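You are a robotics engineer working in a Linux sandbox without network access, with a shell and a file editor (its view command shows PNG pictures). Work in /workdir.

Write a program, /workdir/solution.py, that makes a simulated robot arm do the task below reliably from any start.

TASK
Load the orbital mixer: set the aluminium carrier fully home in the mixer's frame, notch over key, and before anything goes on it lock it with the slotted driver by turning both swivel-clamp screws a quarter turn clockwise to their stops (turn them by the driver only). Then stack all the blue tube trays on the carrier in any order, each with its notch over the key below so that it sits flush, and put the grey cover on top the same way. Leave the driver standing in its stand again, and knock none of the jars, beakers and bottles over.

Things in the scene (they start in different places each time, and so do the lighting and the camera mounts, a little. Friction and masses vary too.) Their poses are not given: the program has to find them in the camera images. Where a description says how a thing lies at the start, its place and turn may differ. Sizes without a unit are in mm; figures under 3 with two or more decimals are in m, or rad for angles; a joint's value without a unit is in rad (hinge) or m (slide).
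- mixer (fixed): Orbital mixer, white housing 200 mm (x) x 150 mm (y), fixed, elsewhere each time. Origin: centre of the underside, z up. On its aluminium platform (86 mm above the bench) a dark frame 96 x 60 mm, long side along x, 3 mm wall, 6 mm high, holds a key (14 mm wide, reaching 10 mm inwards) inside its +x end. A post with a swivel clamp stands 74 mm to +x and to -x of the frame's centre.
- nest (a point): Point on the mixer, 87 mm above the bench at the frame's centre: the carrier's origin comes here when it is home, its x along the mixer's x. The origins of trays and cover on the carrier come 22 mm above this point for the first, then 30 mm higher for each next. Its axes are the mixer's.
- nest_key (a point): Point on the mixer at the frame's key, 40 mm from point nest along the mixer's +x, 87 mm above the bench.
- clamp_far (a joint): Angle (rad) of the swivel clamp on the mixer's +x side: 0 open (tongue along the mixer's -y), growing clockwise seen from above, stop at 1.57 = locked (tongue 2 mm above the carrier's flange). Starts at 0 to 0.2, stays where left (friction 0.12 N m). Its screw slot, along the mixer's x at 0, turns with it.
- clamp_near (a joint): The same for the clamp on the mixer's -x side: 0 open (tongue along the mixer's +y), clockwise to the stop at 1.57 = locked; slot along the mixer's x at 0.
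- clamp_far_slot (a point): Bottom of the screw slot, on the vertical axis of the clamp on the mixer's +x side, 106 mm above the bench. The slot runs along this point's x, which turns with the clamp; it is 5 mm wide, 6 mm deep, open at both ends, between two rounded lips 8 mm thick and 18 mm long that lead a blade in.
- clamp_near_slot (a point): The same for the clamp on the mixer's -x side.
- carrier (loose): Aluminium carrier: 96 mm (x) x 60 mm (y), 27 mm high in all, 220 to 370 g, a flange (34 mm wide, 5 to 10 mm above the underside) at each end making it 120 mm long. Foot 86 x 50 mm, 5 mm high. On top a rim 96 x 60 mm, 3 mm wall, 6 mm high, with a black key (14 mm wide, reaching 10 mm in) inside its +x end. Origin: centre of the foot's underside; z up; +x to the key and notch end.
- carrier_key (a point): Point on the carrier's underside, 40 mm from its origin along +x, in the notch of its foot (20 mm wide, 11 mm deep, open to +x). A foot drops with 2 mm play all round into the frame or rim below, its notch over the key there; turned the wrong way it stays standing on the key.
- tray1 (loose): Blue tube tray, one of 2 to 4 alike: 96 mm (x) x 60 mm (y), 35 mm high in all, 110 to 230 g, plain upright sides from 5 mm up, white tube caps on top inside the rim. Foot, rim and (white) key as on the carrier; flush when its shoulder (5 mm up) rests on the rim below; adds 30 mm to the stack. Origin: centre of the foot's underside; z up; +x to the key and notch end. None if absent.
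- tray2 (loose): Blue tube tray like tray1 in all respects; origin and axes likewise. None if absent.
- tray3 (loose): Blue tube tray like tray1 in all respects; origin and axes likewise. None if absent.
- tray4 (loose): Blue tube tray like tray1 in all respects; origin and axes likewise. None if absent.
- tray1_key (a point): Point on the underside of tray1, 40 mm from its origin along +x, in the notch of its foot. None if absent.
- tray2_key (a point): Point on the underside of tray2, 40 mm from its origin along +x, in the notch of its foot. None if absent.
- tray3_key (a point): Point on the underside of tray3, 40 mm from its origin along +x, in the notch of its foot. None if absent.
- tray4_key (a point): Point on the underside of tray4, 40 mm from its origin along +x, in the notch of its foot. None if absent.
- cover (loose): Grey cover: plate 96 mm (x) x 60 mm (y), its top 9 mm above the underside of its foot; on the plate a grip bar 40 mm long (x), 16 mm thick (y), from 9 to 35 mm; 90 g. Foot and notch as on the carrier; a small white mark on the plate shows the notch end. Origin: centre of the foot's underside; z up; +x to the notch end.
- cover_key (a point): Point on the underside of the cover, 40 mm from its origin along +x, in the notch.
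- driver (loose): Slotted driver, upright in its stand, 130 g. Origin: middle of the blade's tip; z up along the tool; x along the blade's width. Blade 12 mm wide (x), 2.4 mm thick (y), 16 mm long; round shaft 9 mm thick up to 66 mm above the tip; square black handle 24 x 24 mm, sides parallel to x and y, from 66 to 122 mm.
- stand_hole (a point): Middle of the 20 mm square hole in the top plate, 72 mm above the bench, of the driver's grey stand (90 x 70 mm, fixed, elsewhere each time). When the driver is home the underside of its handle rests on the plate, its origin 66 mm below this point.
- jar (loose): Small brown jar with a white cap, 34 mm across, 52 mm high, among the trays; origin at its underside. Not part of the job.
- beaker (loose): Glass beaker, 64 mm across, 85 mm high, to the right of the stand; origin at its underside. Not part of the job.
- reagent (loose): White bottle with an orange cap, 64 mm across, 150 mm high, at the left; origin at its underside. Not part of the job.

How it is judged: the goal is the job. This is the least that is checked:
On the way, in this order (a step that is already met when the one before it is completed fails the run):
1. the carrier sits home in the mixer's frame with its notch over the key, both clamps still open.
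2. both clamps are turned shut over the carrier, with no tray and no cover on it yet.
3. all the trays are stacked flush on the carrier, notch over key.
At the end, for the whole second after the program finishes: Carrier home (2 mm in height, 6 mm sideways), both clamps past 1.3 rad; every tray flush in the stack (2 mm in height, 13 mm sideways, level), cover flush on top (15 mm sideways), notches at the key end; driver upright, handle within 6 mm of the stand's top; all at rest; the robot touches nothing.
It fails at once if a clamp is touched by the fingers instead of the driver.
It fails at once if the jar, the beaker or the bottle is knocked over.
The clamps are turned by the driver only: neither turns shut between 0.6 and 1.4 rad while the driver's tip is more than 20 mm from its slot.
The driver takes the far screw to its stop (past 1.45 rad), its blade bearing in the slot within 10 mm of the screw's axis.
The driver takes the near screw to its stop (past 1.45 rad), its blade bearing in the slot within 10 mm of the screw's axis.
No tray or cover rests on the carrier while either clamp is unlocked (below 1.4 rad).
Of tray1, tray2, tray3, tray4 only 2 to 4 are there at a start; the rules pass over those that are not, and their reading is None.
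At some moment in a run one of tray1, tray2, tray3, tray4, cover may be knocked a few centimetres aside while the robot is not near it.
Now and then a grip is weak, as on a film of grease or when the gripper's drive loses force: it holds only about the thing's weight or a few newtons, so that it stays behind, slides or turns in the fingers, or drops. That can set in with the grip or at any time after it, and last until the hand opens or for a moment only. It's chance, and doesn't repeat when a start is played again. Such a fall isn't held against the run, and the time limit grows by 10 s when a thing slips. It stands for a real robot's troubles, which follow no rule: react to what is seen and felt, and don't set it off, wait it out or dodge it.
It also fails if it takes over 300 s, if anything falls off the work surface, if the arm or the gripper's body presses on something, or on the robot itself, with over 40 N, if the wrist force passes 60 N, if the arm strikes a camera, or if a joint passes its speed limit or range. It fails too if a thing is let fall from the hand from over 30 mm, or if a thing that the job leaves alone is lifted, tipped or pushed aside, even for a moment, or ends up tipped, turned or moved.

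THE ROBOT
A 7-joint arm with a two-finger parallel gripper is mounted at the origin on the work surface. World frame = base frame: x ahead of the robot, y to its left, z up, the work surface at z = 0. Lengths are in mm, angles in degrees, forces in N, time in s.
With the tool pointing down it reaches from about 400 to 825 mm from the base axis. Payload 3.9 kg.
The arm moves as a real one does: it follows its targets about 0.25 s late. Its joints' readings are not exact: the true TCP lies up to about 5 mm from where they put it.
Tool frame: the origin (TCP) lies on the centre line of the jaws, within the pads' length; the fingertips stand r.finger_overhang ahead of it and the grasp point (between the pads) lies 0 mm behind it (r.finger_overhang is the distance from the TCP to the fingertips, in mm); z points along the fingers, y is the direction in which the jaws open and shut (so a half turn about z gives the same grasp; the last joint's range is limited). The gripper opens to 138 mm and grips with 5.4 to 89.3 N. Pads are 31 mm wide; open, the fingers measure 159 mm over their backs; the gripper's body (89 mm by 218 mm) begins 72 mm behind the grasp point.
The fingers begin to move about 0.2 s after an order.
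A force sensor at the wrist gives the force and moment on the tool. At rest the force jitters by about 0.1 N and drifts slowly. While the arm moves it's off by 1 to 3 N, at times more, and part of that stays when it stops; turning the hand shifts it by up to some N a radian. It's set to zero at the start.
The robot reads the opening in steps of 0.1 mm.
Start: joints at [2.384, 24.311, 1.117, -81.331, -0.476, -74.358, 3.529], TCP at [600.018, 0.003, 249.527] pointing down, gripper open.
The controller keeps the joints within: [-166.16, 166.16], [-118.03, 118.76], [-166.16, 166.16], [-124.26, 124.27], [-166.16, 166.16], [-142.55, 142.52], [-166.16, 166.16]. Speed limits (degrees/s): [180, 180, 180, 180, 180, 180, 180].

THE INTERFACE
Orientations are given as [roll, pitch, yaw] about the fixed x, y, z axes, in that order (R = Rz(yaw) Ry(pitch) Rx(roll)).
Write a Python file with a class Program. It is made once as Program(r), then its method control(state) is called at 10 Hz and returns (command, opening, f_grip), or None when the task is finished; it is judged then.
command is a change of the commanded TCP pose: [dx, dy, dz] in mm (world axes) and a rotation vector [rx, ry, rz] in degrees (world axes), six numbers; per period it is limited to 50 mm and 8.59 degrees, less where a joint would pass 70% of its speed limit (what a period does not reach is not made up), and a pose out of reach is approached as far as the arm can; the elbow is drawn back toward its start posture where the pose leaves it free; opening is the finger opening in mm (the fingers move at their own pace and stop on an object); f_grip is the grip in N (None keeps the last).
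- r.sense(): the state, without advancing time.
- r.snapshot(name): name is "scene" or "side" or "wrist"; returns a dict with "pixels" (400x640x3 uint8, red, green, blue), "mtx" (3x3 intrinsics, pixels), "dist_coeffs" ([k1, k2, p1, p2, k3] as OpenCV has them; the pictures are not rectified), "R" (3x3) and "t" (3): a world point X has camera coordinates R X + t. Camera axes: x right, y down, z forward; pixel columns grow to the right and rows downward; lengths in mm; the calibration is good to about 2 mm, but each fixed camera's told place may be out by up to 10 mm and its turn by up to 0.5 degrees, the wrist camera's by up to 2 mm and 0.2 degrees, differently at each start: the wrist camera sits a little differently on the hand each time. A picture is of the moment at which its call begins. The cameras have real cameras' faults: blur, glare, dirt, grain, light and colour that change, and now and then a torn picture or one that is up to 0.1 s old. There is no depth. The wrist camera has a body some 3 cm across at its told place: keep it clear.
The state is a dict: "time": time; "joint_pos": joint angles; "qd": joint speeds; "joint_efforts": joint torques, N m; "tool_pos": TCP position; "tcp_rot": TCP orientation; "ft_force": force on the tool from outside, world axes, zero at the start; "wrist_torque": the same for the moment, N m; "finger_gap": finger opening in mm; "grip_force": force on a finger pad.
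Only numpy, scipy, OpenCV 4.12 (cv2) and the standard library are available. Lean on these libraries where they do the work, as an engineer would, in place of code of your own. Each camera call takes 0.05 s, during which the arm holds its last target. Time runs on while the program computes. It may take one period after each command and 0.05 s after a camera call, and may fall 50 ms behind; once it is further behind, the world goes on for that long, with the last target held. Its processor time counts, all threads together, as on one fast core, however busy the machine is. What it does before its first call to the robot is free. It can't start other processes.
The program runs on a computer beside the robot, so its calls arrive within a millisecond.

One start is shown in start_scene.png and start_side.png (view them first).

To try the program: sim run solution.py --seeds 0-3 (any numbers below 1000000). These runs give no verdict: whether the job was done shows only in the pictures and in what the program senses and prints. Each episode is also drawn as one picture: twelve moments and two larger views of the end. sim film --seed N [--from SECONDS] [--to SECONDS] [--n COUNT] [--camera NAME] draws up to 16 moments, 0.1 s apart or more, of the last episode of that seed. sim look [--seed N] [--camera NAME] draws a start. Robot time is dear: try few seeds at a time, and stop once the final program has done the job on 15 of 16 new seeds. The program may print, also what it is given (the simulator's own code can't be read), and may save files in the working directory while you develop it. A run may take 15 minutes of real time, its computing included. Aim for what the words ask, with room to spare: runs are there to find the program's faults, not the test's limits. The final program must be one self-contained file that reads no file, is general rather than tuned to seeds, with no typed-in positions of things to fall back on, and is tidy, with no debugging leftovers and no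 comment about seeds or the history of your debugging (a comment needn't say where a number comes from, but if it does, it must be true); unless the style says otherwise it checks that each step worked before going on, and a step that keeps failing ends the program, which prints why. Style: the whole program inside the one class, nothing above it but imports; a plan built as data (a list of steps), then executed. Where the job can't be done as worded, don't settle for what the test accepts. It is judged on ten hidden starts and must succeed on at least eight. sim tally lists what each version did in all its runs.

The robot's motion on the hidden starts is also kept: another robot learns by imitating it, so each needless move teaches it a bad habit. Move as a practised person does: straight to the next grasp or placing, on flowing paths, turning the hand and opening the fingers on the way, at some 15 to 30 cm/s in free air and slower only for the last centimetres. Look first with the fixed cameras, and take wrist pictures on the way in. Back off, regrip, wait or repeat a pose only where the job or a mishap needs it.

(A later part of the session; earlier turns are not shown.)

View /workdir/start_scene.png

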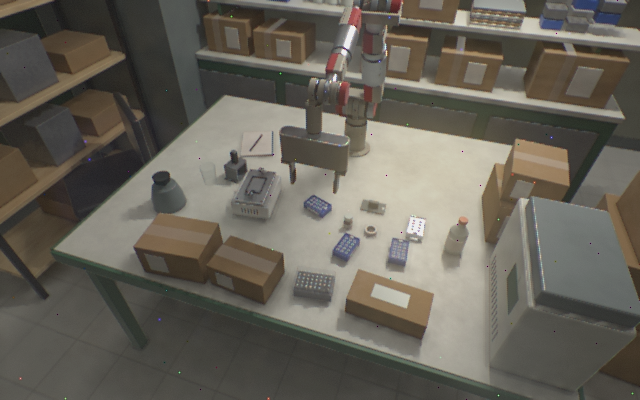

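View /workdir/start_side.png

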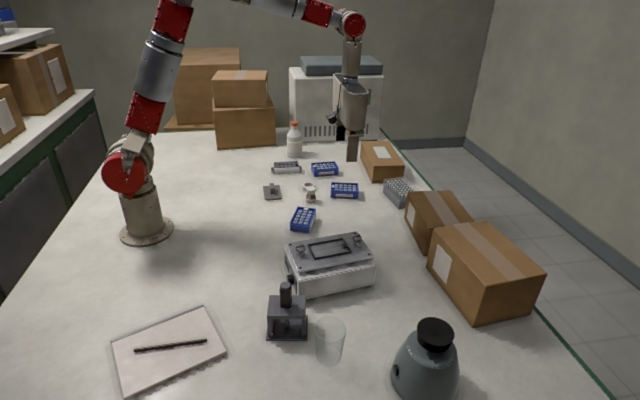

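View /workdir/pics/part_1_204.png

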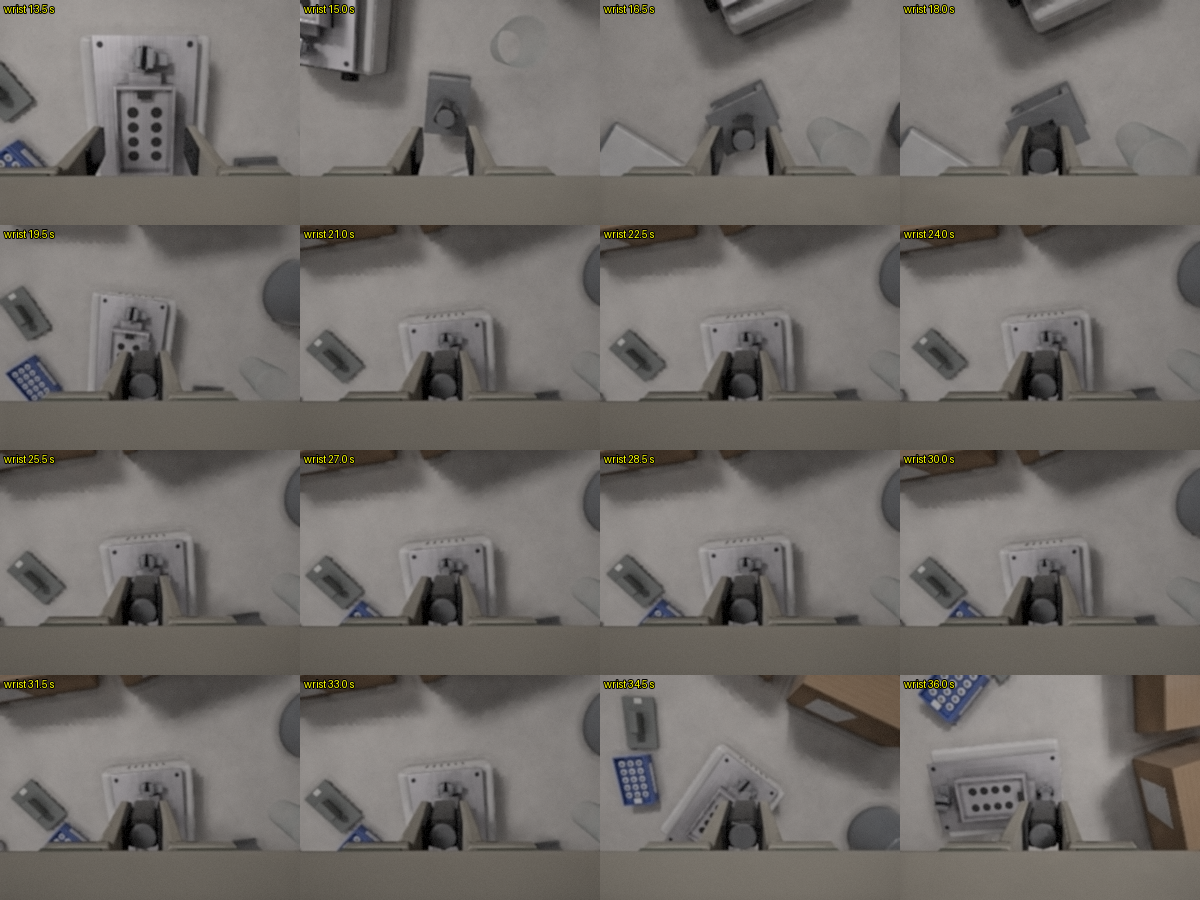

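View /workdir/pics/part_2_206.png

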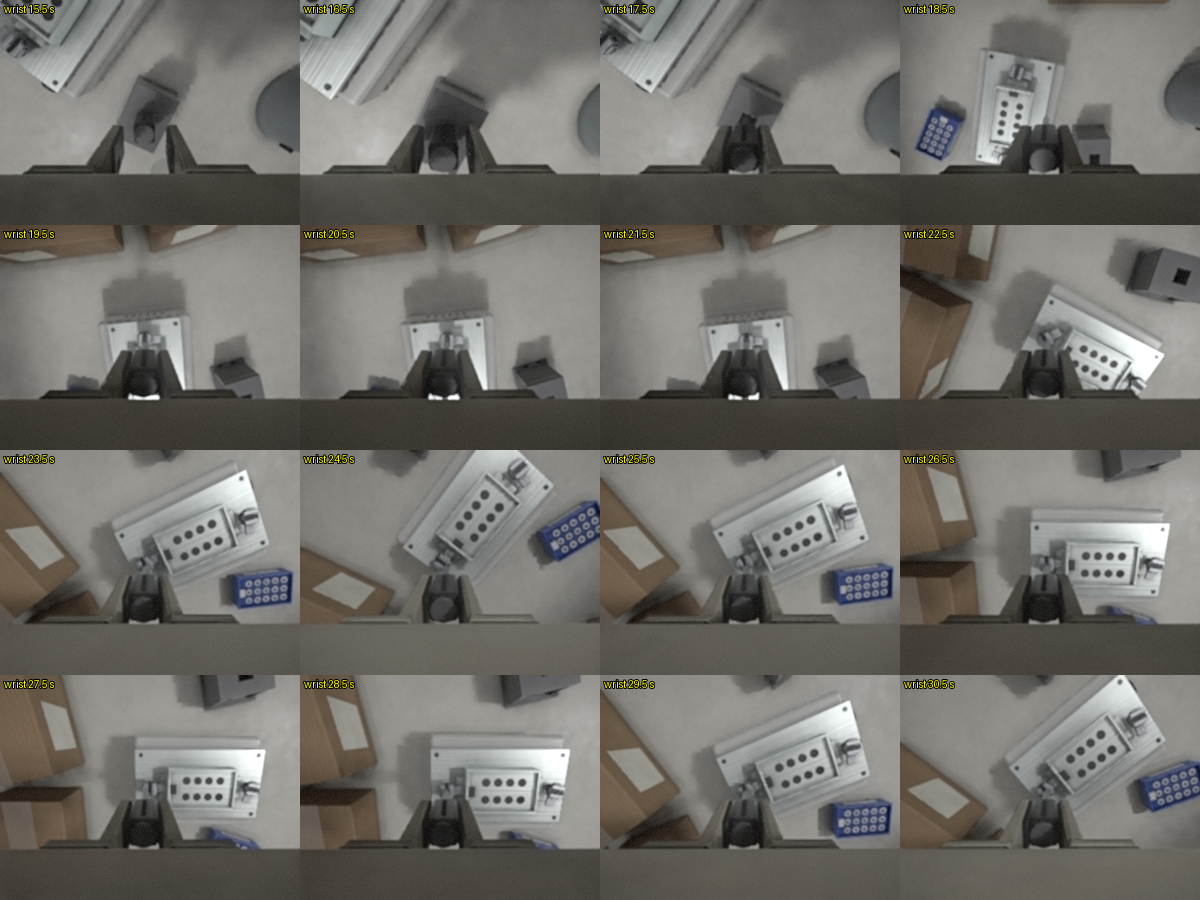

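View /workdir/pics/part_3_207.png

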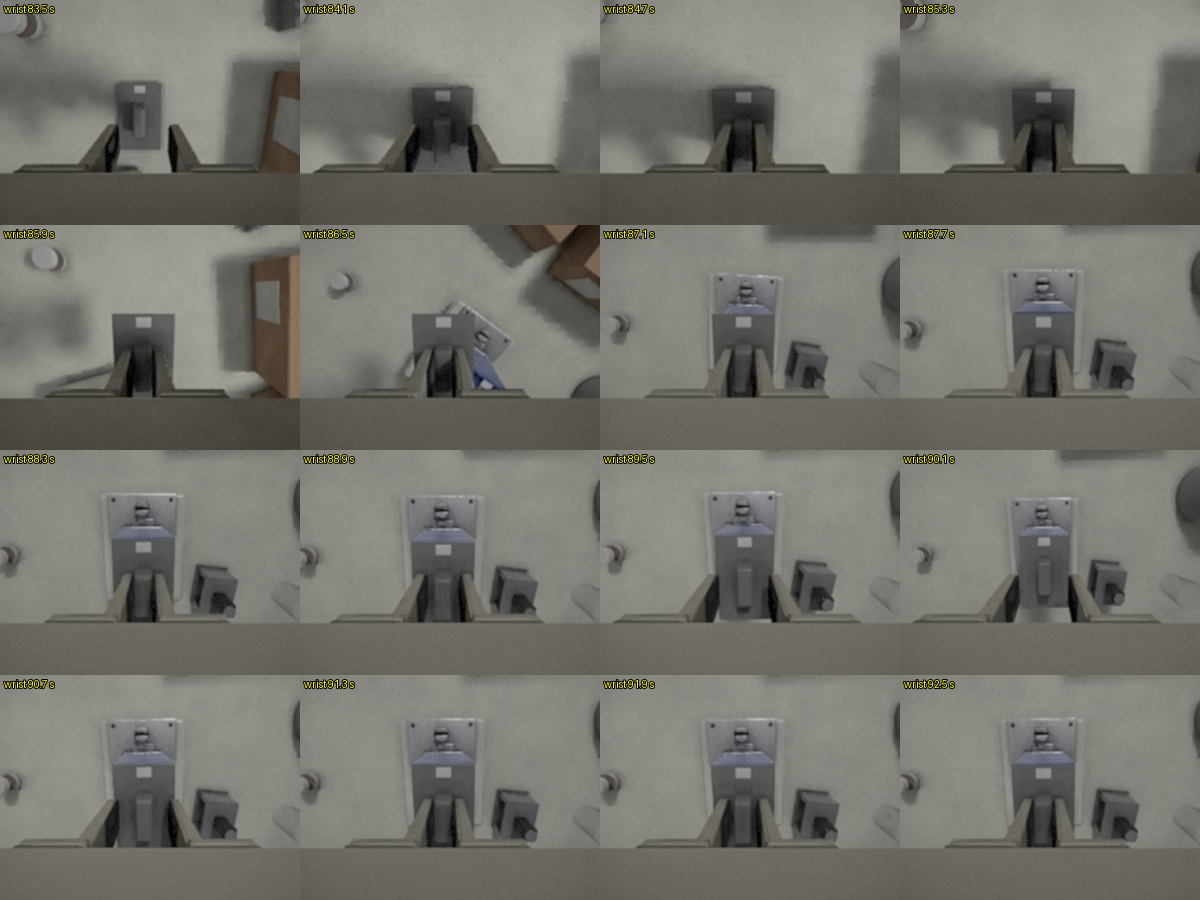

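```bash
cd /workdir && export OMP_NUM_THREADS=1 && sim run dev/run.py --seeds 204,206,207 | grep -v -e drawn -e peaks
```

```text
seed 204: ran (66.78 s, 2.62 s of it while the program computed)
  printed:
    Mixer loaded with 2 trays.
    log 16 t 65.4
seed 206: ran (69.41 s, 2.41 s of it while the program computed)
  printed:
    Mixer loaded with 2 trays.
    log 17 t 68.0
seed 207: ran (85.77 s, 2.52 s of it while the program computed)
  printed:
    Mixer loaded with 4 trays.
    log 18 t 84.3
3 run
```

```bash
cd /workdir && export OMP_NUM_THREADS=1 && python3 dev/show.py 16 12 18 down,held | grep -e driver -e stand | cut -c1-90; python3 dev/sum.py 16 17 18 | grep -e == -e turn -e cover -e driver -B1 | grep -v '^--' | cut -c1-130; python3 - <<'E'
import pickle,numpy as np
np.set_printoptions(linewidth=220,suppress=True)
for r in (17,16,4,1):
    d=pickle.load(open(f'/workdir/data/r{r}.pkl','rb')); T=[n for n in d['notes'] if n[2]=='turn']; t=np.array([n[0] for n in T])
    for g in np.split(np.arange(len(T)),np.where(np.diff(t)>.5)[0]+1): print(r,' '.join('%d:%d'%(T[i][3],100*T[i][4]) for i in g[3:]))
for r in list(range(0,19)):
    d=pickle.load(open(f'/workdir/data/r{r}.pkl','rb')); N=d['notes']
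    for s in N:
        if s[2]=='seated' and s[3]=='cover': n=[n for n in N if n[2]=='rest' and n[1]==s[1]][0]; print(r,'cover flat %.2f tilted %.2f'%(n[3],n[9]),np.round(n[14:16],1),'off',np.round(s[4:8],1))
E
```

```text
14.97 #45 sight stand 0.79 147.90 382.57 -430.25 1.12 -4.72 0.00 -0.00 0.08 0.12 0.05 0.26
14.97 #45 sight driver 0.76 147.90 385.25 -430.17 7.12 -31.23 -0.00 -0.00 0.09 0.10 0.05 0
15.22 #46 sight driver 0.76 16.13 385.10 -430.16 7.12 -31.12 -0.00 -0.00 0.09 0.08 0.05 0.
15.22 #46 sight stand 0.79 16.13 382.44 -430.88 1.07 -4.95 0.00 -0.00 0.08 0.08 0.05 0.19
15.47 #47 sight driver 0.76 134.56 385.08 -430.18 7.11 -31.47 -0.00 -0.00 0.09 0.09 0.05 0
15.62 #47 grasp driver 385.11 -430.17 99.12 -31.24 0 0 78.00 385.11 -430.17 7.12 -31.24 -0
15.72 #48 sight driver 0.85 170.99 385.06 -430.21 7.11 -30.84 -0.00 -0.00 0.09 0.08 0.05 0
== log 16 cpu max [56, 56, 56, 67, 2175]
13.2 #38 seated carrier 0.03 0.08 0.29 -0.04 0.00 -0.00
15.6 #47 grasp driver 385.1 -430.2 99.1 -31.2 0 0 78.0
21.2 #61 insert True -0.71 0.19 -0.07 0.61 0.08 -92.0 0.01 0.00 -0.01 [1.6s wait 2 off 0.1 -0.2] heldq 0.59/0.69
   turn end 125 torque med 0.14 last 0.22 side 2.4
28.0 #74 insert True -1.1 0.84 -0.45 0.61 0.02 -92.0 0.01 0.00 -0.00 [1.4s wait 0 off 0.1 -0.1] heldq 0.56/0.65
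   turn end 122 torque med 0.15 last 0.22 side 3.3
56.8 #149 seated tray 2.3 -0.74 0.20 0.02 0.00 -0.00
58.7 #158 grasp cover 600.3 -49.0 27.3 28.5 0 0 96.1
64.1 #172 rest 0.82 537.5 -267.0 168.1 -8.4 | 0.80 537.0 -266.4 167.9 -9.0 2.2 0.44
64.1 #172 seated cover -0.53 0.80 -2.9 -0.91 -0.00 -0.00
== log 17 cpu max [53, 53, 55, 58, 2056]
12.1 #35 seated carrier 0.15 -0.08 -0.26 -0.03 0.00 -0.00
14.3 #43 grasp driver 499.3 -391.6 98.5 32.7 0 0 52.1
20.4 #56 insert True -0.91 0.37 -0.07 0.52 -0.02 -92.2 0.02 0.00 0.00 [2.4s wait 9 off 0.3 0.8] heldq 0.52/0.57
   turn end 130 torque med 0.16 last 0.28 side 2.4
27.5 #69 insert True -1.3 0.83 -0.37 0.52 0.00 -92.2 0.01 0.00 0.00 [1.5s wait 1 off 0.1 0.0] heldq 0.50/0.58
   turn end 127 torque med 0.14 last 0.27 side 3.9
56.7 #140 seated tray -0.08 -0.33 -0.02 0.14 0.00 0.00
58.9 #151 grasp cover 593.8 134.9 27.1 -37.7 0 0 54.1
66.7 #169 rest 0.77 573.7 -236.5 171.2 -4.3 | 0.81 573.3 -236.3 172.4 -4.5 2.8 0.00
66.7 #169 seated cover 0.15 -0.11 0.90 0.39 0.00 0.00
== log 18 cpu max [68, 72, 73, 75, 2078]
12.8 #37 seated carrier 0.54 0.06 -0.41 0.08 0.00 -0.00
14.8 #45 grasp driver 433.2 -382.2 99.0 -0.61 0 0 35.2
20.1 #58 insert True -1.6 0.09 -0.01 -0.22 0.14 -92.8 -0.00 -0.00 -0.01 [1.5s wait 1 off 0.1 -0.5] heldq 0.40/0.55
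   turn end 128 torque med 0.14 last 0.29 side 1.9
27.2 #71 insert True -1.9 0.59 -0.36 -0.21 0.16 -92.9 0.04 0.00 -0.01 [1.5s wait 1 off 0.1 -0.0] heldq 0.30/0.41
   turn end 130 torque med 0.13 last 0.27 side 3.1
74.8 #197 seated tray 2.0 -0.88 0.37 -0.18 0.00 0.00
76.8 #207 grasp cover 614.7 -80.7 27.8 85.4 0 0 62.5
83.0 #224 rest 0.68 515.1 -242.3 232.5 2.9 | 0.72 515.8 -241.3 232.1 1.7 -2.5 3.6
83.0 #224 seated cover 0.61 -0.23 1.7 0.15 -0.00 0.00
17 11:2 15:3 21:1 27:8 33:13 40:15 46:16 53:16 59:15 66:16 72:15 79:17 85:16 92:16 98:13 103:15 107:14 110:17 113:14 116:15 119:21 122:27 124:20 127:23 129:28
17 11:0 16:2 21:0 28:2 34:11 40:14 47:13 53:13 60:15 66:14 73:14 79:14 86:13 92:15 98:15 103:13 107:13 111:13 114:13 117:15 119:22 122:20 124:25 127:26
16 11:1 16:0 22:4 28:13 34:14 40:13 47:14 53:15 60:16 66:14 73:12 79:15 86:14 92:14 98:15 103:14 108:14 111:13 114:12 117:13 119:17 122:24 125:21
16 11:2 16:1 21:1 28:5 34:13 40:15 47:16 53:15 60:15 66:15 73:13 79:16 86:15 92:14 98:16 103:13 108:14 111:14 114:13 117:12 119:22 122:21
4 11:2 16:2 21:1 27:11 34:14 40:14 46:12 53:13 59:13 66:13 72:13 79:14 85:12 92:13 98:11 103:13 107:10 111:9 114:12 116:13 119:17 122:25 124:21
4 11:0 16:0 22:0 28:10 34:11 41:10 47:11 53:10 60:8 66:8 73:9 79:9 86:10 92:10 98:8 104:8 108:9 111:9 114:8 117:14 119:14 122:18 125:24
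1 11:-2 16:0 21:6 27:11 34:13 40:10 47:13 53:12 60:14 66:14 73:15 79:13 86:14 92:13 98:14 103:12 108:13 111:14 114:14 117:15 119:17 122:21 124:24
1 11:1 16:0 22:6 28:13 34:14 40:15 47:13 53:13 60:14 66:12 73:14 79:15 86:14 92:13 98:15 103:14 107:15 111:12 114:13 117:13 119:20 122:24 124:24
0 cover flat 0.74 tilted 0.70 [-0.5  2.7] off [ 0.6  3.3 -0.   0.1]
1 cover flat 0.84 tilted 0.82 [-3.7 -0.7] off [-0.1 -0.2 -2.2  0. ]
2 cover flat 0.91 tilted 0.90 [1.4 0.6] off [ 0.1  0.1 -0.  -0.3]
4 cover flat 0.85 tilted 0.83 [-0.4  0.3] off [ 0.6 -0.   0.3  0.4]
5 cover flat 0.57 tilted 0.61 [0.9 1.2] off [ 1.  -0.6  0.2  0.5]
7 cover flat 0.76 tilted 0.78 [ 3.4 -1.1] off [ 0.2  0.1 -0.5 -0.3]
8 cover flat 0.91 tilted 0.92 [-0.8 -0.6] off [0.2 0.6 0.3 0.2]
9 cover flat 0.70 tilted 0.74 [ 3.9 -0.7] off [-0.1  0.6 -0.2 -0.9]
10 cover flat 0.83 tilted 0.82 [0.6 1. ] off [ 1.7 -0.9 -1.6 -0.2]
11 cover flat 0.59 tilted 0.67 [-2.2 -0.6] off [ 0.1  0.1  0.9 -0.3]
12 cover flat 0.53 tilted 0.59 [ 1.2 -1.9] off [1.  1.6 1.7 0.4]
13 cover flat 0.83 tilted 0.79 [3.2 1.7] off [-0.3 -0.3 -1.9  0.1]
14 cover flat 0.85 tilted 0.96 [-2.5  1. ] off [-0.2 -0.9 -1.7  1.1]
15 cover flat 0.95 tilted 0.91 [-1.2 -2.9] off [ 0.1  0.1  0.2 -0.1]
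16 cover flat 0.82 tilted 0.80 [2.2 0.4] off [-0.5  0.8 -2.9 -0.9]
17 cover flat 0.77 tilted 0.81 [2.8 0. ] off [ 0.1 -0.1  0.9  0.4]
18 cover flat 0.68 tilted 0.72 [-2.5  3.6] off [ 0.6 -0.2  1.7  0.2]
```

```bash
cd /workdir && python3 - <<'E'
import sys; sys.path.insert(0,'dev')
from ed import *
sub('''        if kind in ("stand", "driver"):
            along = self.wrap(coords[3] if kind == "stand" else self.coords(stand.pose)[3], 180)
            coords[3] = along + self.wrap(coords[3] - along, 90)
''','''        coords[3] = self.wrap(coords[3], self.YAW_SPANS.get(kind, 360))
''')
between('''    @staticmethod
    def yaws(''','    def bench_scores','''    def yaws(self, kind, step):
        span = self.YAW_SPANS.get(kind, 360)
        return np.arange(-span / 2, span / 2, step)

''')
sub('''    RISE = {''','''    # Turns worth telling apart, by symmetry; the mixer's far clamp is on the side away from the robot.
    YAW_SPANS = {"mixer": 180, "stand": 180, "driver": 90, "jar": 1, "roll": 1, "bottle": 1}
    RISE = {''')
sub('''        x, y, _, yaw = self.coords(self.only("stand").pose)[:4]
        self.add("driver", self.pose(x, y, self.DRIVER_HOME, self.wrap(yaw, 180)))
''','''        self.add("driver", self.pose(*self.only("stand").pose[:2, 3], self.DRIVER_HOME))
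''')
sub('''                part.pose, part.astray = self.only("stand").pose @ self.pose(z=self.DRIVER_HOME), False
''','''                part.pose, part.astray = self.pose(*self.only("stand").pose[:2, 3], self.DRIVER_HOME), False
''')
sub('''        for again, offset in enumerate([(0, 0)] * 3 + [(0, 1.8), (0, -1.8), (2, 0), (-2, 0)]):
''','''        beside = [] if self.held.kind == "driver" else [(0, 1.8), (0, -1.8), (2, 0), (-2, 0)]
        for again, offset in enumerate([(0, 0)] * 3 + beside):
''')
sub('''        if self.proud(part, seat()) > 3.6 or np.abs(offset).max() > 5:
''','''        # The plain cover shows its height poorly; that was felt while it was held.
        if np.abs(offset).max() > 5 or kind != "cover" and self.proud(part, seat()) > 3.6:
''')
sub('angle=self.SCREW_START, torques=[])','angle=self.SCREW_START, torques=[], travel=0)')
sub('''        """Turn clockwise, giving way to side forces, until the torque climbs above the screw's friction.

''','''        """Turn clockwise, giving way to side forces, until the torque climbs above the screw's friction
        or the blade has borne in the slot for well over a quarter turn.

''')
sub('while firm < 2:','while firm < 2 and screw.travel < 102:')
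sub('''            angle = self.wrap(square - self.coords(self.hand())[3])
''','''            before, angle = angle, self.wrap(square - self.coords(self.hand())[3])
''')
sub('rate = angle = firm = 0','rate, firm, angle = 0, 0, screw.angle')
sub('if angle > stop - 14:','if angle > stop - 8:')
sub('''                screw.angle = np.clip(''','''                screw.travel += angle - before
                screw.angle = np.clip(''')
sub('angle > stop + 25:','angle > stop + 30:')
E
python3 dev/build.py; awk 'length>120{print FILENAME": "FNR": "length}' solution.py; grep -n "stand\b" solution.py | sed -n 1,30p | cut -c1-140;  sim run solution.py --seeds 208-211 | grep -v drawn; python3 dev/ends.py 208 209 210 211
```

View /workdir/pics/z.png

```text
51:        "stand": [("plinth", 0, 0, 80, 60, 72, 0, -1, 1), ("box", 0, 0, 80, 60, 72, 72, 0, 0.6),
62:        "cover": [(0, 96, 60, 9), (0, 40, 16, 35)], "stand": [(0, 90, 70, 72)], "driver": [(0, 24, 24, 125)],
70:    YAW_SPANS = {"mixer": 180, "stand": 180, "driver": 90, "jar": 1, "roll": 1, "bottle": 1}
138:        """Run one step, again from where things then stand after each setback."""
638:        """The lowest safe TCP height for each of several hand poses; the jar may stand anywhere."""
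684:        self.add("stand", self.best_spot(self.bench_scores(views, "stand"))[0])
687:        self.add("driver", self.pose(*self.only("stand").pose[:2, 3], self.DRIVER_HOME))
784:            self.sight(view, self.only("stand"))
788:        others = [t for t in self.things if t.kind in ("tray", "cover", "mixer", "stand", "bottle")
811:        stand, needed = self.only("stand"), 0.35 if kind in ("stand", "bottle") else 0.5
813:        if self.visible(view, kind, thing.pose) < share or kind == "driver" and not stand.sightings:
817:            guess[:3, 3] = stand.pose[:3, 3] + (0, 0, self.DRIVER_HOME)
908:                part.pose, part.astray = self.pose(*self.only("stand").pose[:2, 3], self.DRIVER_HOME), False
seed 208: ran (65.07 s, 2.52 s of it while the program computed)
  peaks (forces smoothed over 0.04 s; joint_speed as a share of its limit): {'wrist_N': 18.25, 'joint_speed': 0.47}
  printed:
    Mixer loaded with 2 trays.
seed 209: ran (65.83 s, 2.73 s of it while the program computed)
  peaks (forces smoothed over 0.04 s; joint_speed as a share of its limit): {'wrist_N': 20.08, 'joint_speed': 0.48}
  printed:
    17.8 s, lock far: the grip was weak
    Mixer loaded with 2 trays.
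seed 210: ran (83.24 s, 2.44 s of it while the program computed)
  peaks (forces smoothed over 0.04 s; joint_speed as a share of its limit): {'wrist_N': 18.51, 'joint_speed': 0.5}
  printed:
    40.6 s, load tray: the grip was weak
    Mixer loaded with 4 trays.
seed 211: ran (66.92 s, 2.57 s of it while the program computed)
  peaks (forces smoothed over 0.04 s; joint_speed as a share of its limit): {'wrist_N': 16.48, 'joint_speed': 0.46}
  printed:
    Mixer loaded with 2 trays.
4 run
```

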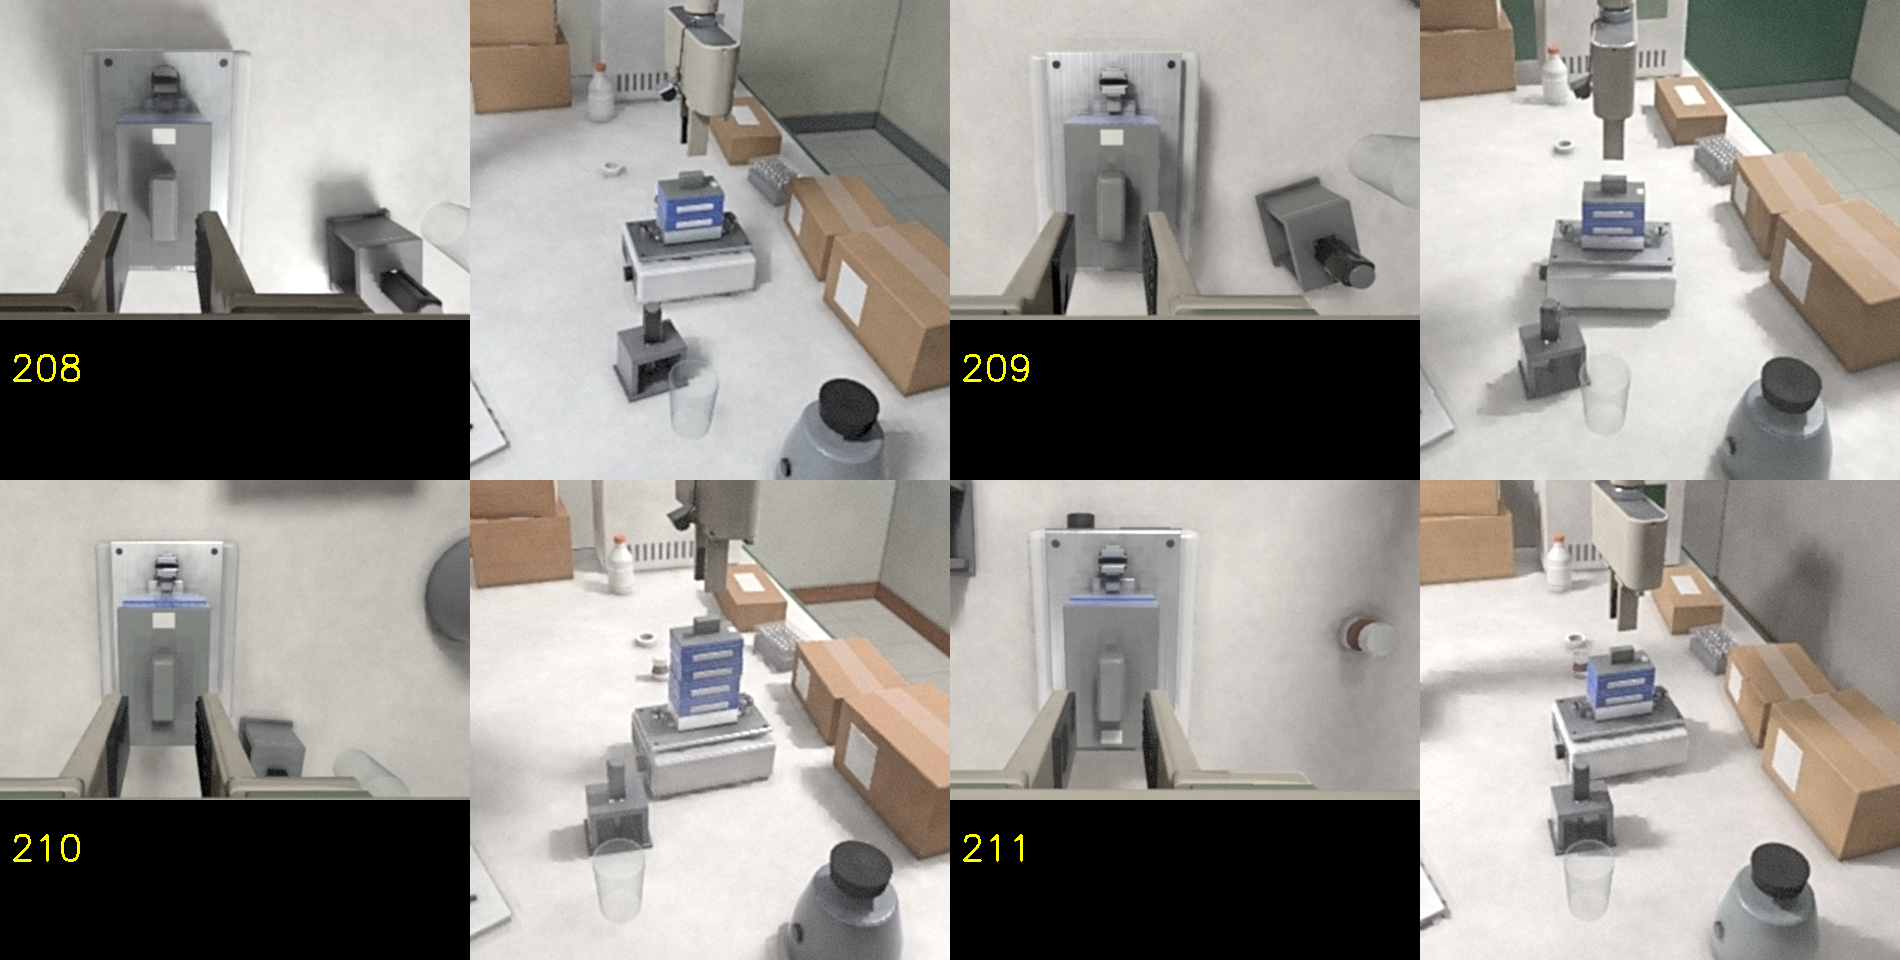

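```bash
cd /workdir && sim run solution.py --seeds 212-215 | grep -v drawn; python3 dev/ends.py 212 213 214 215
```

View /workdir/pics/z.png

```text
seed 212: ran (66.96 s, 2.06 s of it while the program computed)
  peaks (forces smoothed over 0.04 s; joint_speed as a share of its limit): {'wrist_N': 16.68, 'joint_speed': 0.43}
  printed:
    Mixer loaded with 2 trays.
seed 213: ran (103.02 s, 1.97 s of it while the program computed)
  peaks (forces smoothed over 0.04 s; joint_speed as a share of its limit): {'wrist_N': 17.85, 'joint_speed': 0.46}
  printed:
    23.3 s, load carrier: it stands 41.7 mm too high
    31.8 s, lock far: the grip was weak
    56.2 s, load tray: the grip was weak
    Mixer loaded with 4 trays.
seed 214: ran (84.67 s, 2.17 s of it while the program computed)
  peaks (forces smoothed over 0.04 s; joint_speed as a share of its limit): {'wrist_N': 16.75, 'joint_speed': 0.54}
  printed:
    Mixer loaded with 4 trays.
seed 215: ran (78.18 s, 2.78 s of it while the program computed)
  peaks (forces smoothed over 0.04 s; joint_speed as a share of its limit): {'wrist_N': 17.84, 'joint_speed': 0.46}
  printed:
    Mixer loaded with 3 trays.
4 run
```

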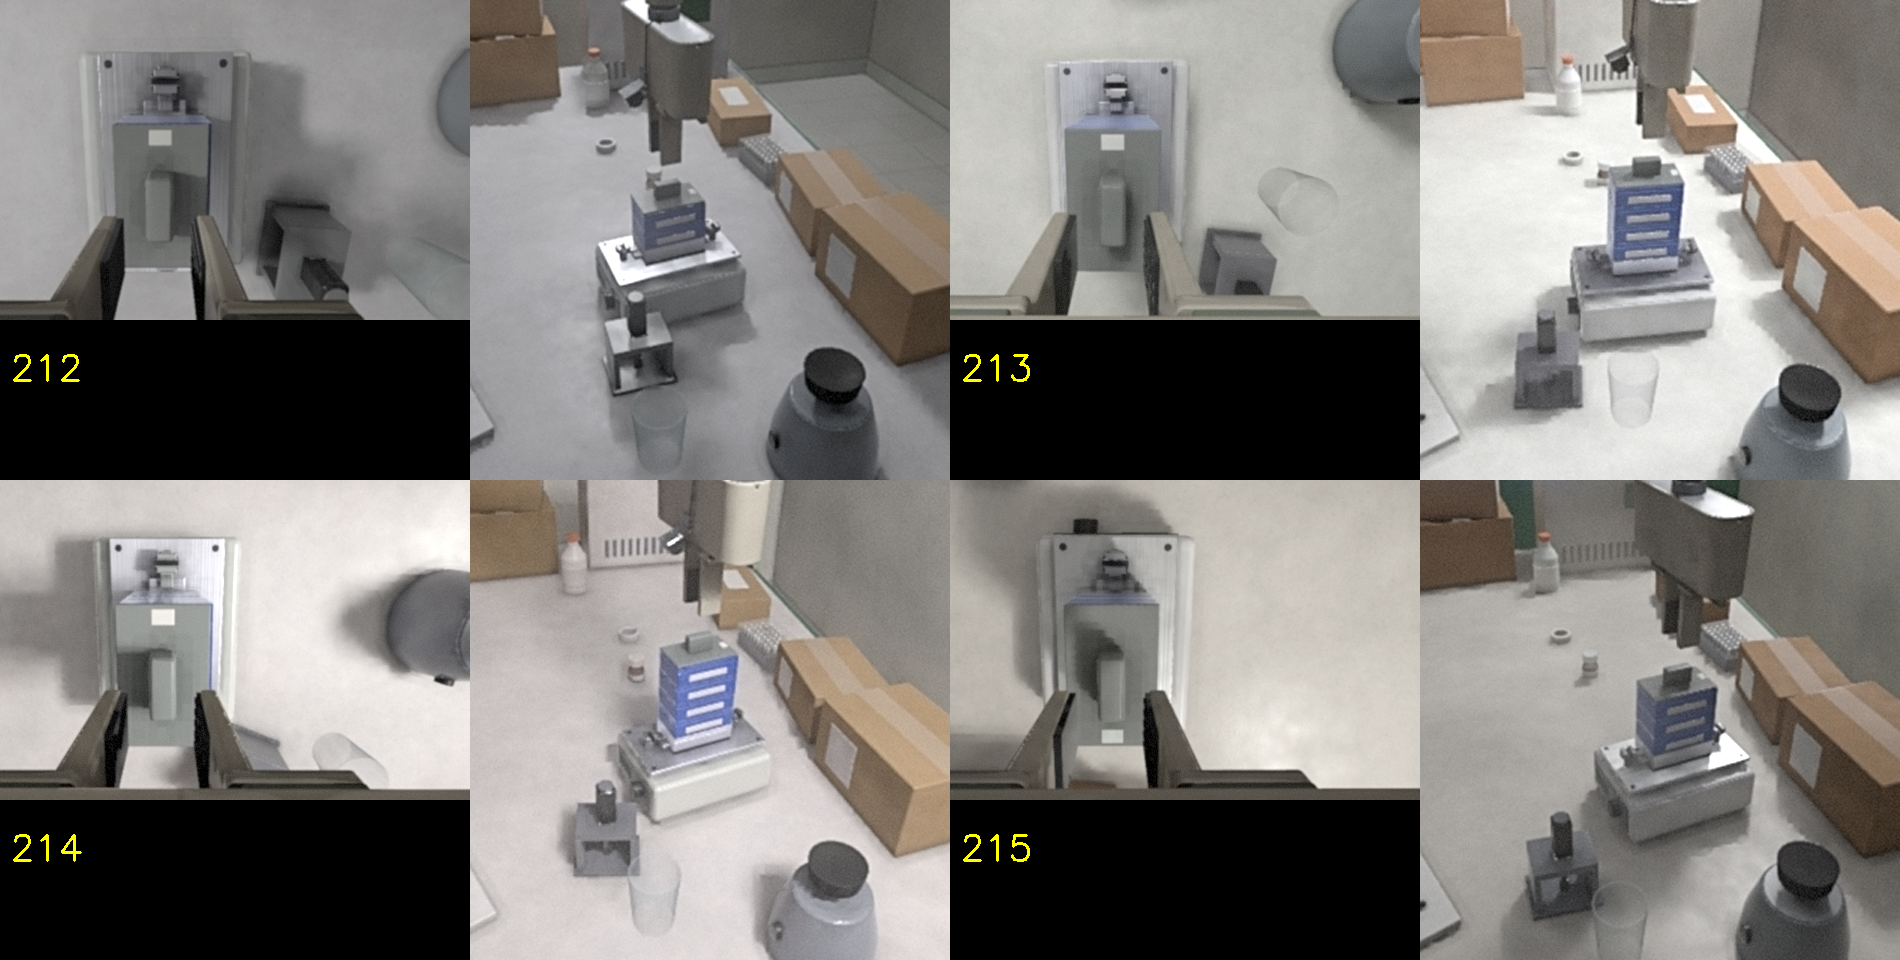

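```bash
cd /workdir && sim film --seed 213 --from 5.5 --to 26.5 --n 16 --camera wrist; sim film --seed 213 --from 7 --to 14.5 --n 16 --camera side; sim tally | tail -3
```

```text
picture: /workdir/pics/part_4_213.png
picture: /workdir/pics/part_5_213.png
version 8, dev/force.py: 1 runs, on seeds 11; peak wrist force 22 N, highest fall 0 mm, largest shift of a thing to be left alone 0 mm
version 9, solution.py: 8 runs, on seeds 200-207; peak wrist force 25 N, highest fall 0 mm, largest shift of a thing to be left alone 0 mm
version 10, solution.py as it stands: 8 runs, on seeds 208-215; peak wrist force 20 N, highest fall 0 mm, largest shift of a thing to be left alone 0 mm
```

View /workdir/pics/part_4_213.png

View /workdir/pics/part_5_213.png

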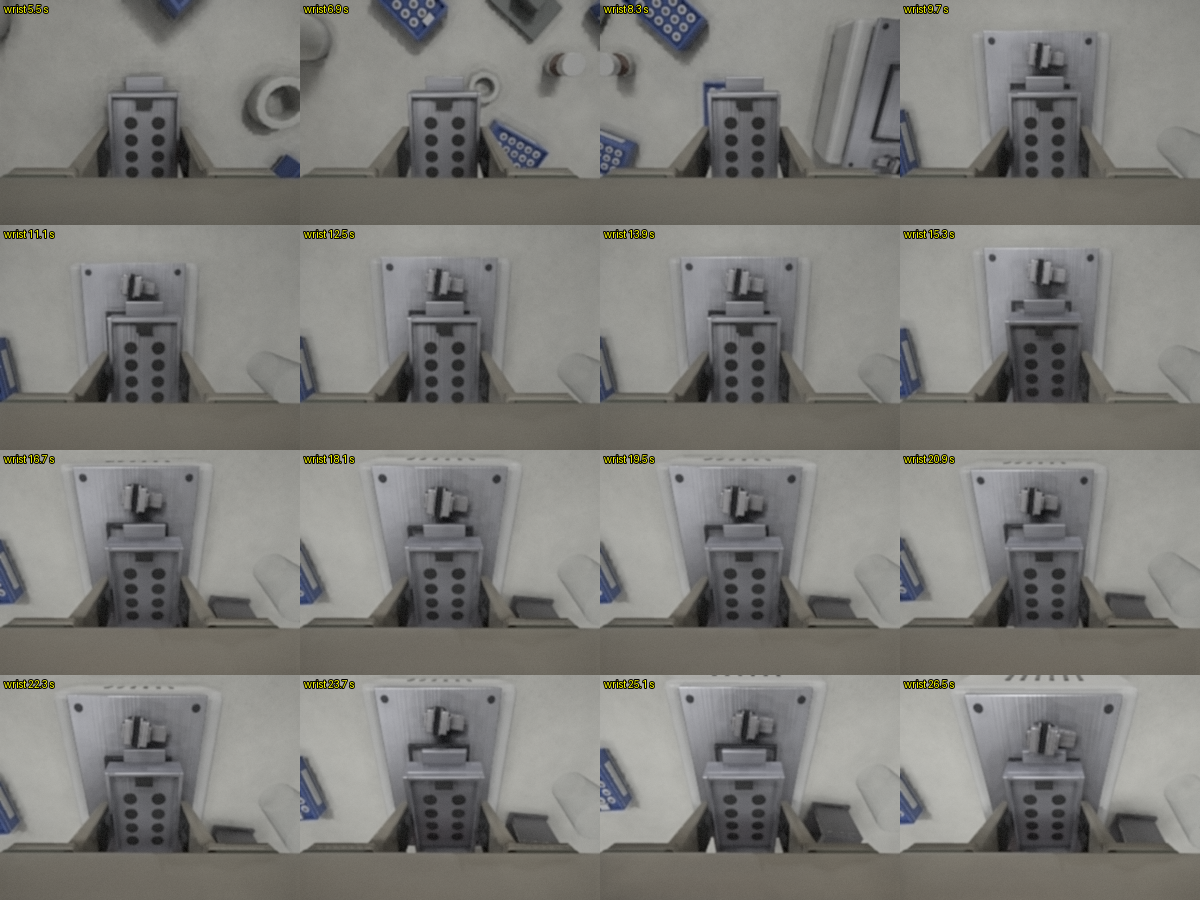

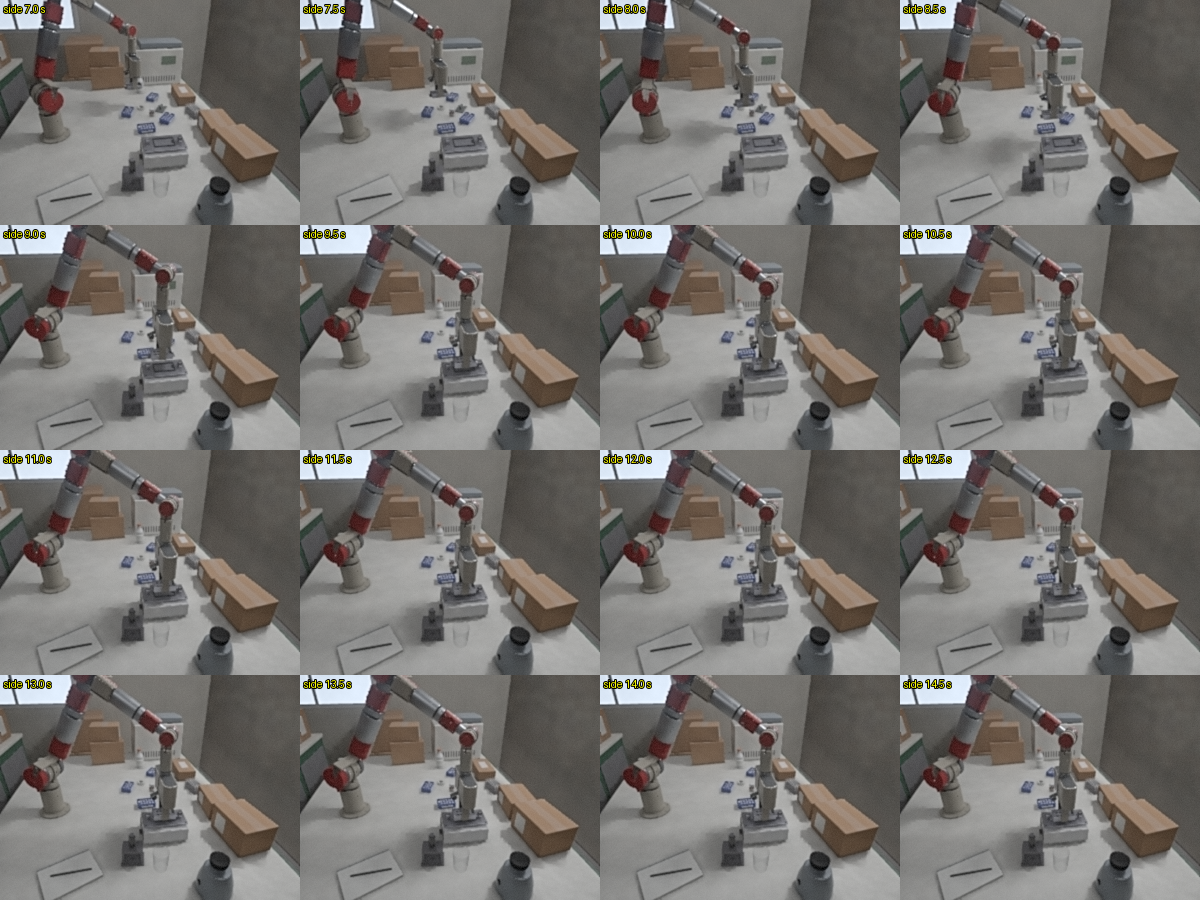

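```bash
cd /workdir && export OMP_NUM_THREADS=1 && sim run dev/run.py --seeds 213 | grep -v -e drawn -e peaks; python3 dev/show.py 19 2 13 | grep -v -e "sight tray" -e "sight cover" | cut -c1-130; python3 dev/show.py 19 13 22 | grep platform | head -8 | cut -c1-100
```

```text
seed 213: ran (109.81 s, 2.66 s of it while the program computed)
  printed:
    23.8 s, load carrier: it stands 41.6 mm too high
    Mixer loaded with 4 trays.
    log 19 t 108.3
1 run
3.73 #12 sight carrier 0.77 222.92 447.75 338.95 -0.70 9.62 0.00 -0.00 0.13 0.14 0.05 0.33
3.98 #13 sight carrier 0.81 244.77 447.79 338.67 -0.70 9.57 0.00 -0.00 0.12 0.12 0.05 0.27
4.38 #14 grasp carrier 447.77 338.80 20.30 9.59 0 0 46.39 447.77 338.80 -0.70 9.59 0.00 -0.00
4.38 #14 down 34.06 -75.25 157.52 80.00 0 -0.30 -0.79 0.18
4.47 #15 sight carrier 0.80 236.61 447.31 338.36 -0.69 10.00 0.00 -0.00 0.08 0.11 0.05 0.21
4.47 #15 down 23.39 -50.86 140.52 75.50 0 -0.06 0.16 -0.14
4.62 #15 down 11.25 -22.99 112.73 62.00 0 -0.71 0.19 -0.92
4.72 #16 sight carrier 0.87 199.39 447.05 338.34 -0.69 10.00 0.00 -0.00 0.07 0.06 0.05 0.13
4.72 #16 down 6.89 -10.66 95.99 48.49 0 0.87 -0.81 -0.17
4.88 #16 down 0.40 2.50 70.73 31.56 0 0.07 -0.21 -1.33
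4.97 #16 down -0.41 5.85 56.23 25.50 0 1.29 1.16 -1.40
5.08 #16 down -0.84 3.27 42.31 14.46 0 -0.30 -0.90 -0.95
5.17 #16 down -0.47 1.55 30.52 5.96 0 -0.45 0.03 -0.10
5.28 #16 down 0.13 0.54 19.80 0.50 0 -0.01 -0.64 -1.06
5.38 #16 down 0.51 -0.27 11.03 0.00 0 0.39 -0.40 -0.02
5.47 #16 down 0.45 -0.54 5.31 0.00 0 -0.11 -0.54 -0.83
6.08 #17 grip 59.77 0.84 0.47 0.00 -20.93 0.00 0.00 0.00 | 0.75 0.03 -18.69 0.00 0.00 -0.00
6.22 #18 held 0.84 0.77 0.03 -18.63 0.02 | 0.84 0.48 0.04 -18.94 0.01 0.41 -0.00 59.77 45.00
6.38 #19 held 0.83 0.70 0.03 -18.75 0.00 | 0.84 0.56 0.04 -18.85 0.01 0.23 -0.00 59.77 45.00
6.53 #20 held 0.87 0.76 0.01 -18.66 0.00 | 0.85 0.47 0.01 -18.95 0.00 0.41 -0.00 59.77 45.00
6.67 #21 held 0.86 0.83 0.01 -18.43 0.02 | 0.86 1.15 -0.00 -18.05 0.04 -0.42 0.00 59.77 45.00
6.92 #22 held 0.91 0.90 0.03 -18.02 0.02 | 0.93 1.40 0.00 -17.67 0.04 -0.81 0.00 59.77 45.00
7.17 #23 held 0.86 0.92 0.02 -17.97 0.02 | 0.89 1.42 0.00 -17.56 0.02 -0.77 0.00 59.77 45.00
7.42 #24 held 0.83 0.96 0.02 -17.90 0.02 | 0.88 1.58 -0.00 -17.35 0.02 -0.93 0.00 59.77 45.00
7.67 #25 held 0.83 0.98 0.01 -17.85 0.02 | 0.85 1.51 -0.00 -17.40 0.03 -0.78 0.00 59.77 45.00
7.92 #26 held 0.81 1.00 0.03 -17.80 0.02 | 0.83 1.47 -0.01 -17.35 0.02 -0.67 0.00 59.77 45.00
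8.18 #27 held 0.84 1.02 0.01 -17.79 0.00 | 0.84 1.28 -0.01 -17.53 0.01 -0.35 -0.00 59.77 45.00
8.43 #28 held 0.83 1.04 0.00 -17.71 0.01 | 0.83 1.49 -0.03 -17.24 -0.00 -0.62 -0.00 59.77 45.00
8.68 #29 held 0.84 1.08 0.01 -17.66 0.01 | 0.84 1.21 -0.01 -17.45 0.02 -0.11 0.00 59.77 45.00
8.68 #29 sight mixer 0.60 272.12 527.26 -286.28 -7.52 -2.67 -0.00 -0.00 0.12 0.34 0.45 0.14
8.93 #30 held 0.85 1.07 0.01 -17.68 0.01 | 0.84 1.27 -0.00 -17.37 0.02 -0.17 -0.00 59.77 45.00
8.93 #30 sight mixer 0.42 267.94 527.25 -284.96 -7.10 -2.89 0.00 -0.00 0.10 0.22 0.34 0.14
9.18 #31 held 0.84 1.16 0.01 -17.48 -0.02 | 0.83 1.63 -0.02 -16.97 -0.02 -0.67 -0.00 59.77 45.00
9.18 #31 sight mixer 0.43 259.24 526.59 -283.39 -7.90 -2.86 0.00 -0.00 0.11 0.17 0.37 0.18
9.32 #31 down -6.89 46.62 61.64 56.18 0 0.86 -0.36 -3.58
9.43 #32 held 0.85 0.99 0.00 -17.92 0.01 | 0.85 1.39 -0.03 -17.44 -0.03 -0.54 0.00 59.77 45.00
9.43 #32 sight mixer 0.28 163.84 525.75 -287.56 -12.10 -2.17 0.00 0.00 0.20 0.48 1.68 0.39
9.43 #32 down -8.52 23.13 61.11 51.25 0 -1.51 -2.99 -2.18
9.57 #32 down -4.26 6.96 57.28 37.75 0 -0.61 -0.92 -2.78
9.68 #33 held 0.87 1.06 0.04 -17.71 0.02 | 0.84 1.77 -0.02 -16.96 -0.00 -0.99 0.00 59.77 45.00
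9.68 #33 sight mixer 0.28 67.22 596.20 -253.62 -7.44 -2.93 0.00 -0.00 0.24 0.25 0.96 0.27
9.68 #33 down -2.91 3.62 51.03 30.97 0 -0.26 -0.44 -3.02
9.82 #33 down 1.26 1.14 40.71 25.19 0 -0.42 -0.15 -3.74
9.93 #33 down 4.29 -0.78 35.79 23.19 0 1.14 -0.64 -2.85
10.03 #33 down 2.22 0.06 29.95 22.50 1 -0.16 -0.02 -3.17
10.12 #33 down 0.35 0.75 26.31 22.50 2 -0.54 0.17 -2.99
10.22 #33 down 0.44 0.44 24.43 22.50 2 -0.35 0.00 -3.18
10.32 #33 down 0.29 0.25 24.03 20.50 2 0.71 0.06 1.12
10.53 #34 held 0.87 1.14 0.02 -17.42 -0.01 | 0.85 1.59 -0.01 -16.90 -0.02 -0.60 0.00 59.77 45.00
10.53 #34 insert True 23.64 0.42 0.42 1.14 0.02 -17.42 -0.01 0.00 -0.00
11.07 #35 held 0.86 1.18 0.03 -17.33 -0.00 | 0.85 1.68 0.00 -16.77 -0.04 -0.63 0.00 59.77 45.00
11.07 #35 sight mixer 0.21 73.97 527.18 -286.53 -7.77 -3.87 -0.00 -0.00 0.48 1.04 3.81 0.30
11.07 #35 down -2.25 7.29 35.62 45.23 0 0.41 1.98 -2.66
11.22 #35 down -0.95 1.16 41.57 38.48 0 -0.02 -0.16 -2.89
11.32 #36 held 0.85 1.19 0.01 -17.30 -0.02 | 0.84 1.49 -0.01 -16.96 -0.04 -0.39 0.00 59.77 45.00
11.32 #36 sight mixer 0.24 29.16 525.39 -286.47 -9.68 -2.61 -0.00 -0.00 0.38 0.33 1.09 0.39
11.32 #36 down -0.98 -1.43 41.92 31.28 0 -0.28 -0.64 -3.03
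11.47 #36 down 1.04 -5.16 41.66 25.21 0 -0.00 0.38 -2.63
11.57 #36 down 3.41 -5.58 38.97 23.21 0 -0.04 -0.37 -1.34
11.68 #36 down 0.68 -1.61 32.16 22.50 1 -0.35 -0.19 -3.84
11.78 #36 down 0.46 -0.03 28.18 22.50 2 -0.22 -0.27 -2.75
11.88 #36 down 2.55 -0.08 25.17 22.50 3 0.44 -0.06 -3.82
11.97 #36 down 1.74 0.64 23.83 22.50 4 -0.23 0.11 -3.11
12.07 #36 down 1.78 0.71 23.26 22.50 5 0.68 -0.17 -2.92
12.18 #36 down 1.78 0.93 22.96 22.50 6 1.26 -0.53 -3.22
12.28 #36 down 1.83 1.49 22.63 22.50 7 1.03 -0.27 -3.23
12.38 #36 down 1.92 2.35 22.27 22.50 8 0.92 -0.12 -3.30
12.47 #36 down 1.84 2.15 21.95 22.50 9 1.92 0.29 -3.35
12.57 #36 down 1.76 1.28 21.96 22.50 10 2.60 0.37 -3.12
12.68 #36 down 1.70 0.70 21.91 22.50 11 2.79 0.05 -3.29
12.78 #36 down 1.63 0.24 21.77 22.50 12 4.17 0.08 -2.41
12.88 #36 down 1.60 0.16 21.54 22.50 13 4.76 0.36 -2.40
12.97 #36 down 1.59 0.11 21.37 22.50 14 5.30 0.11 -2.28
```

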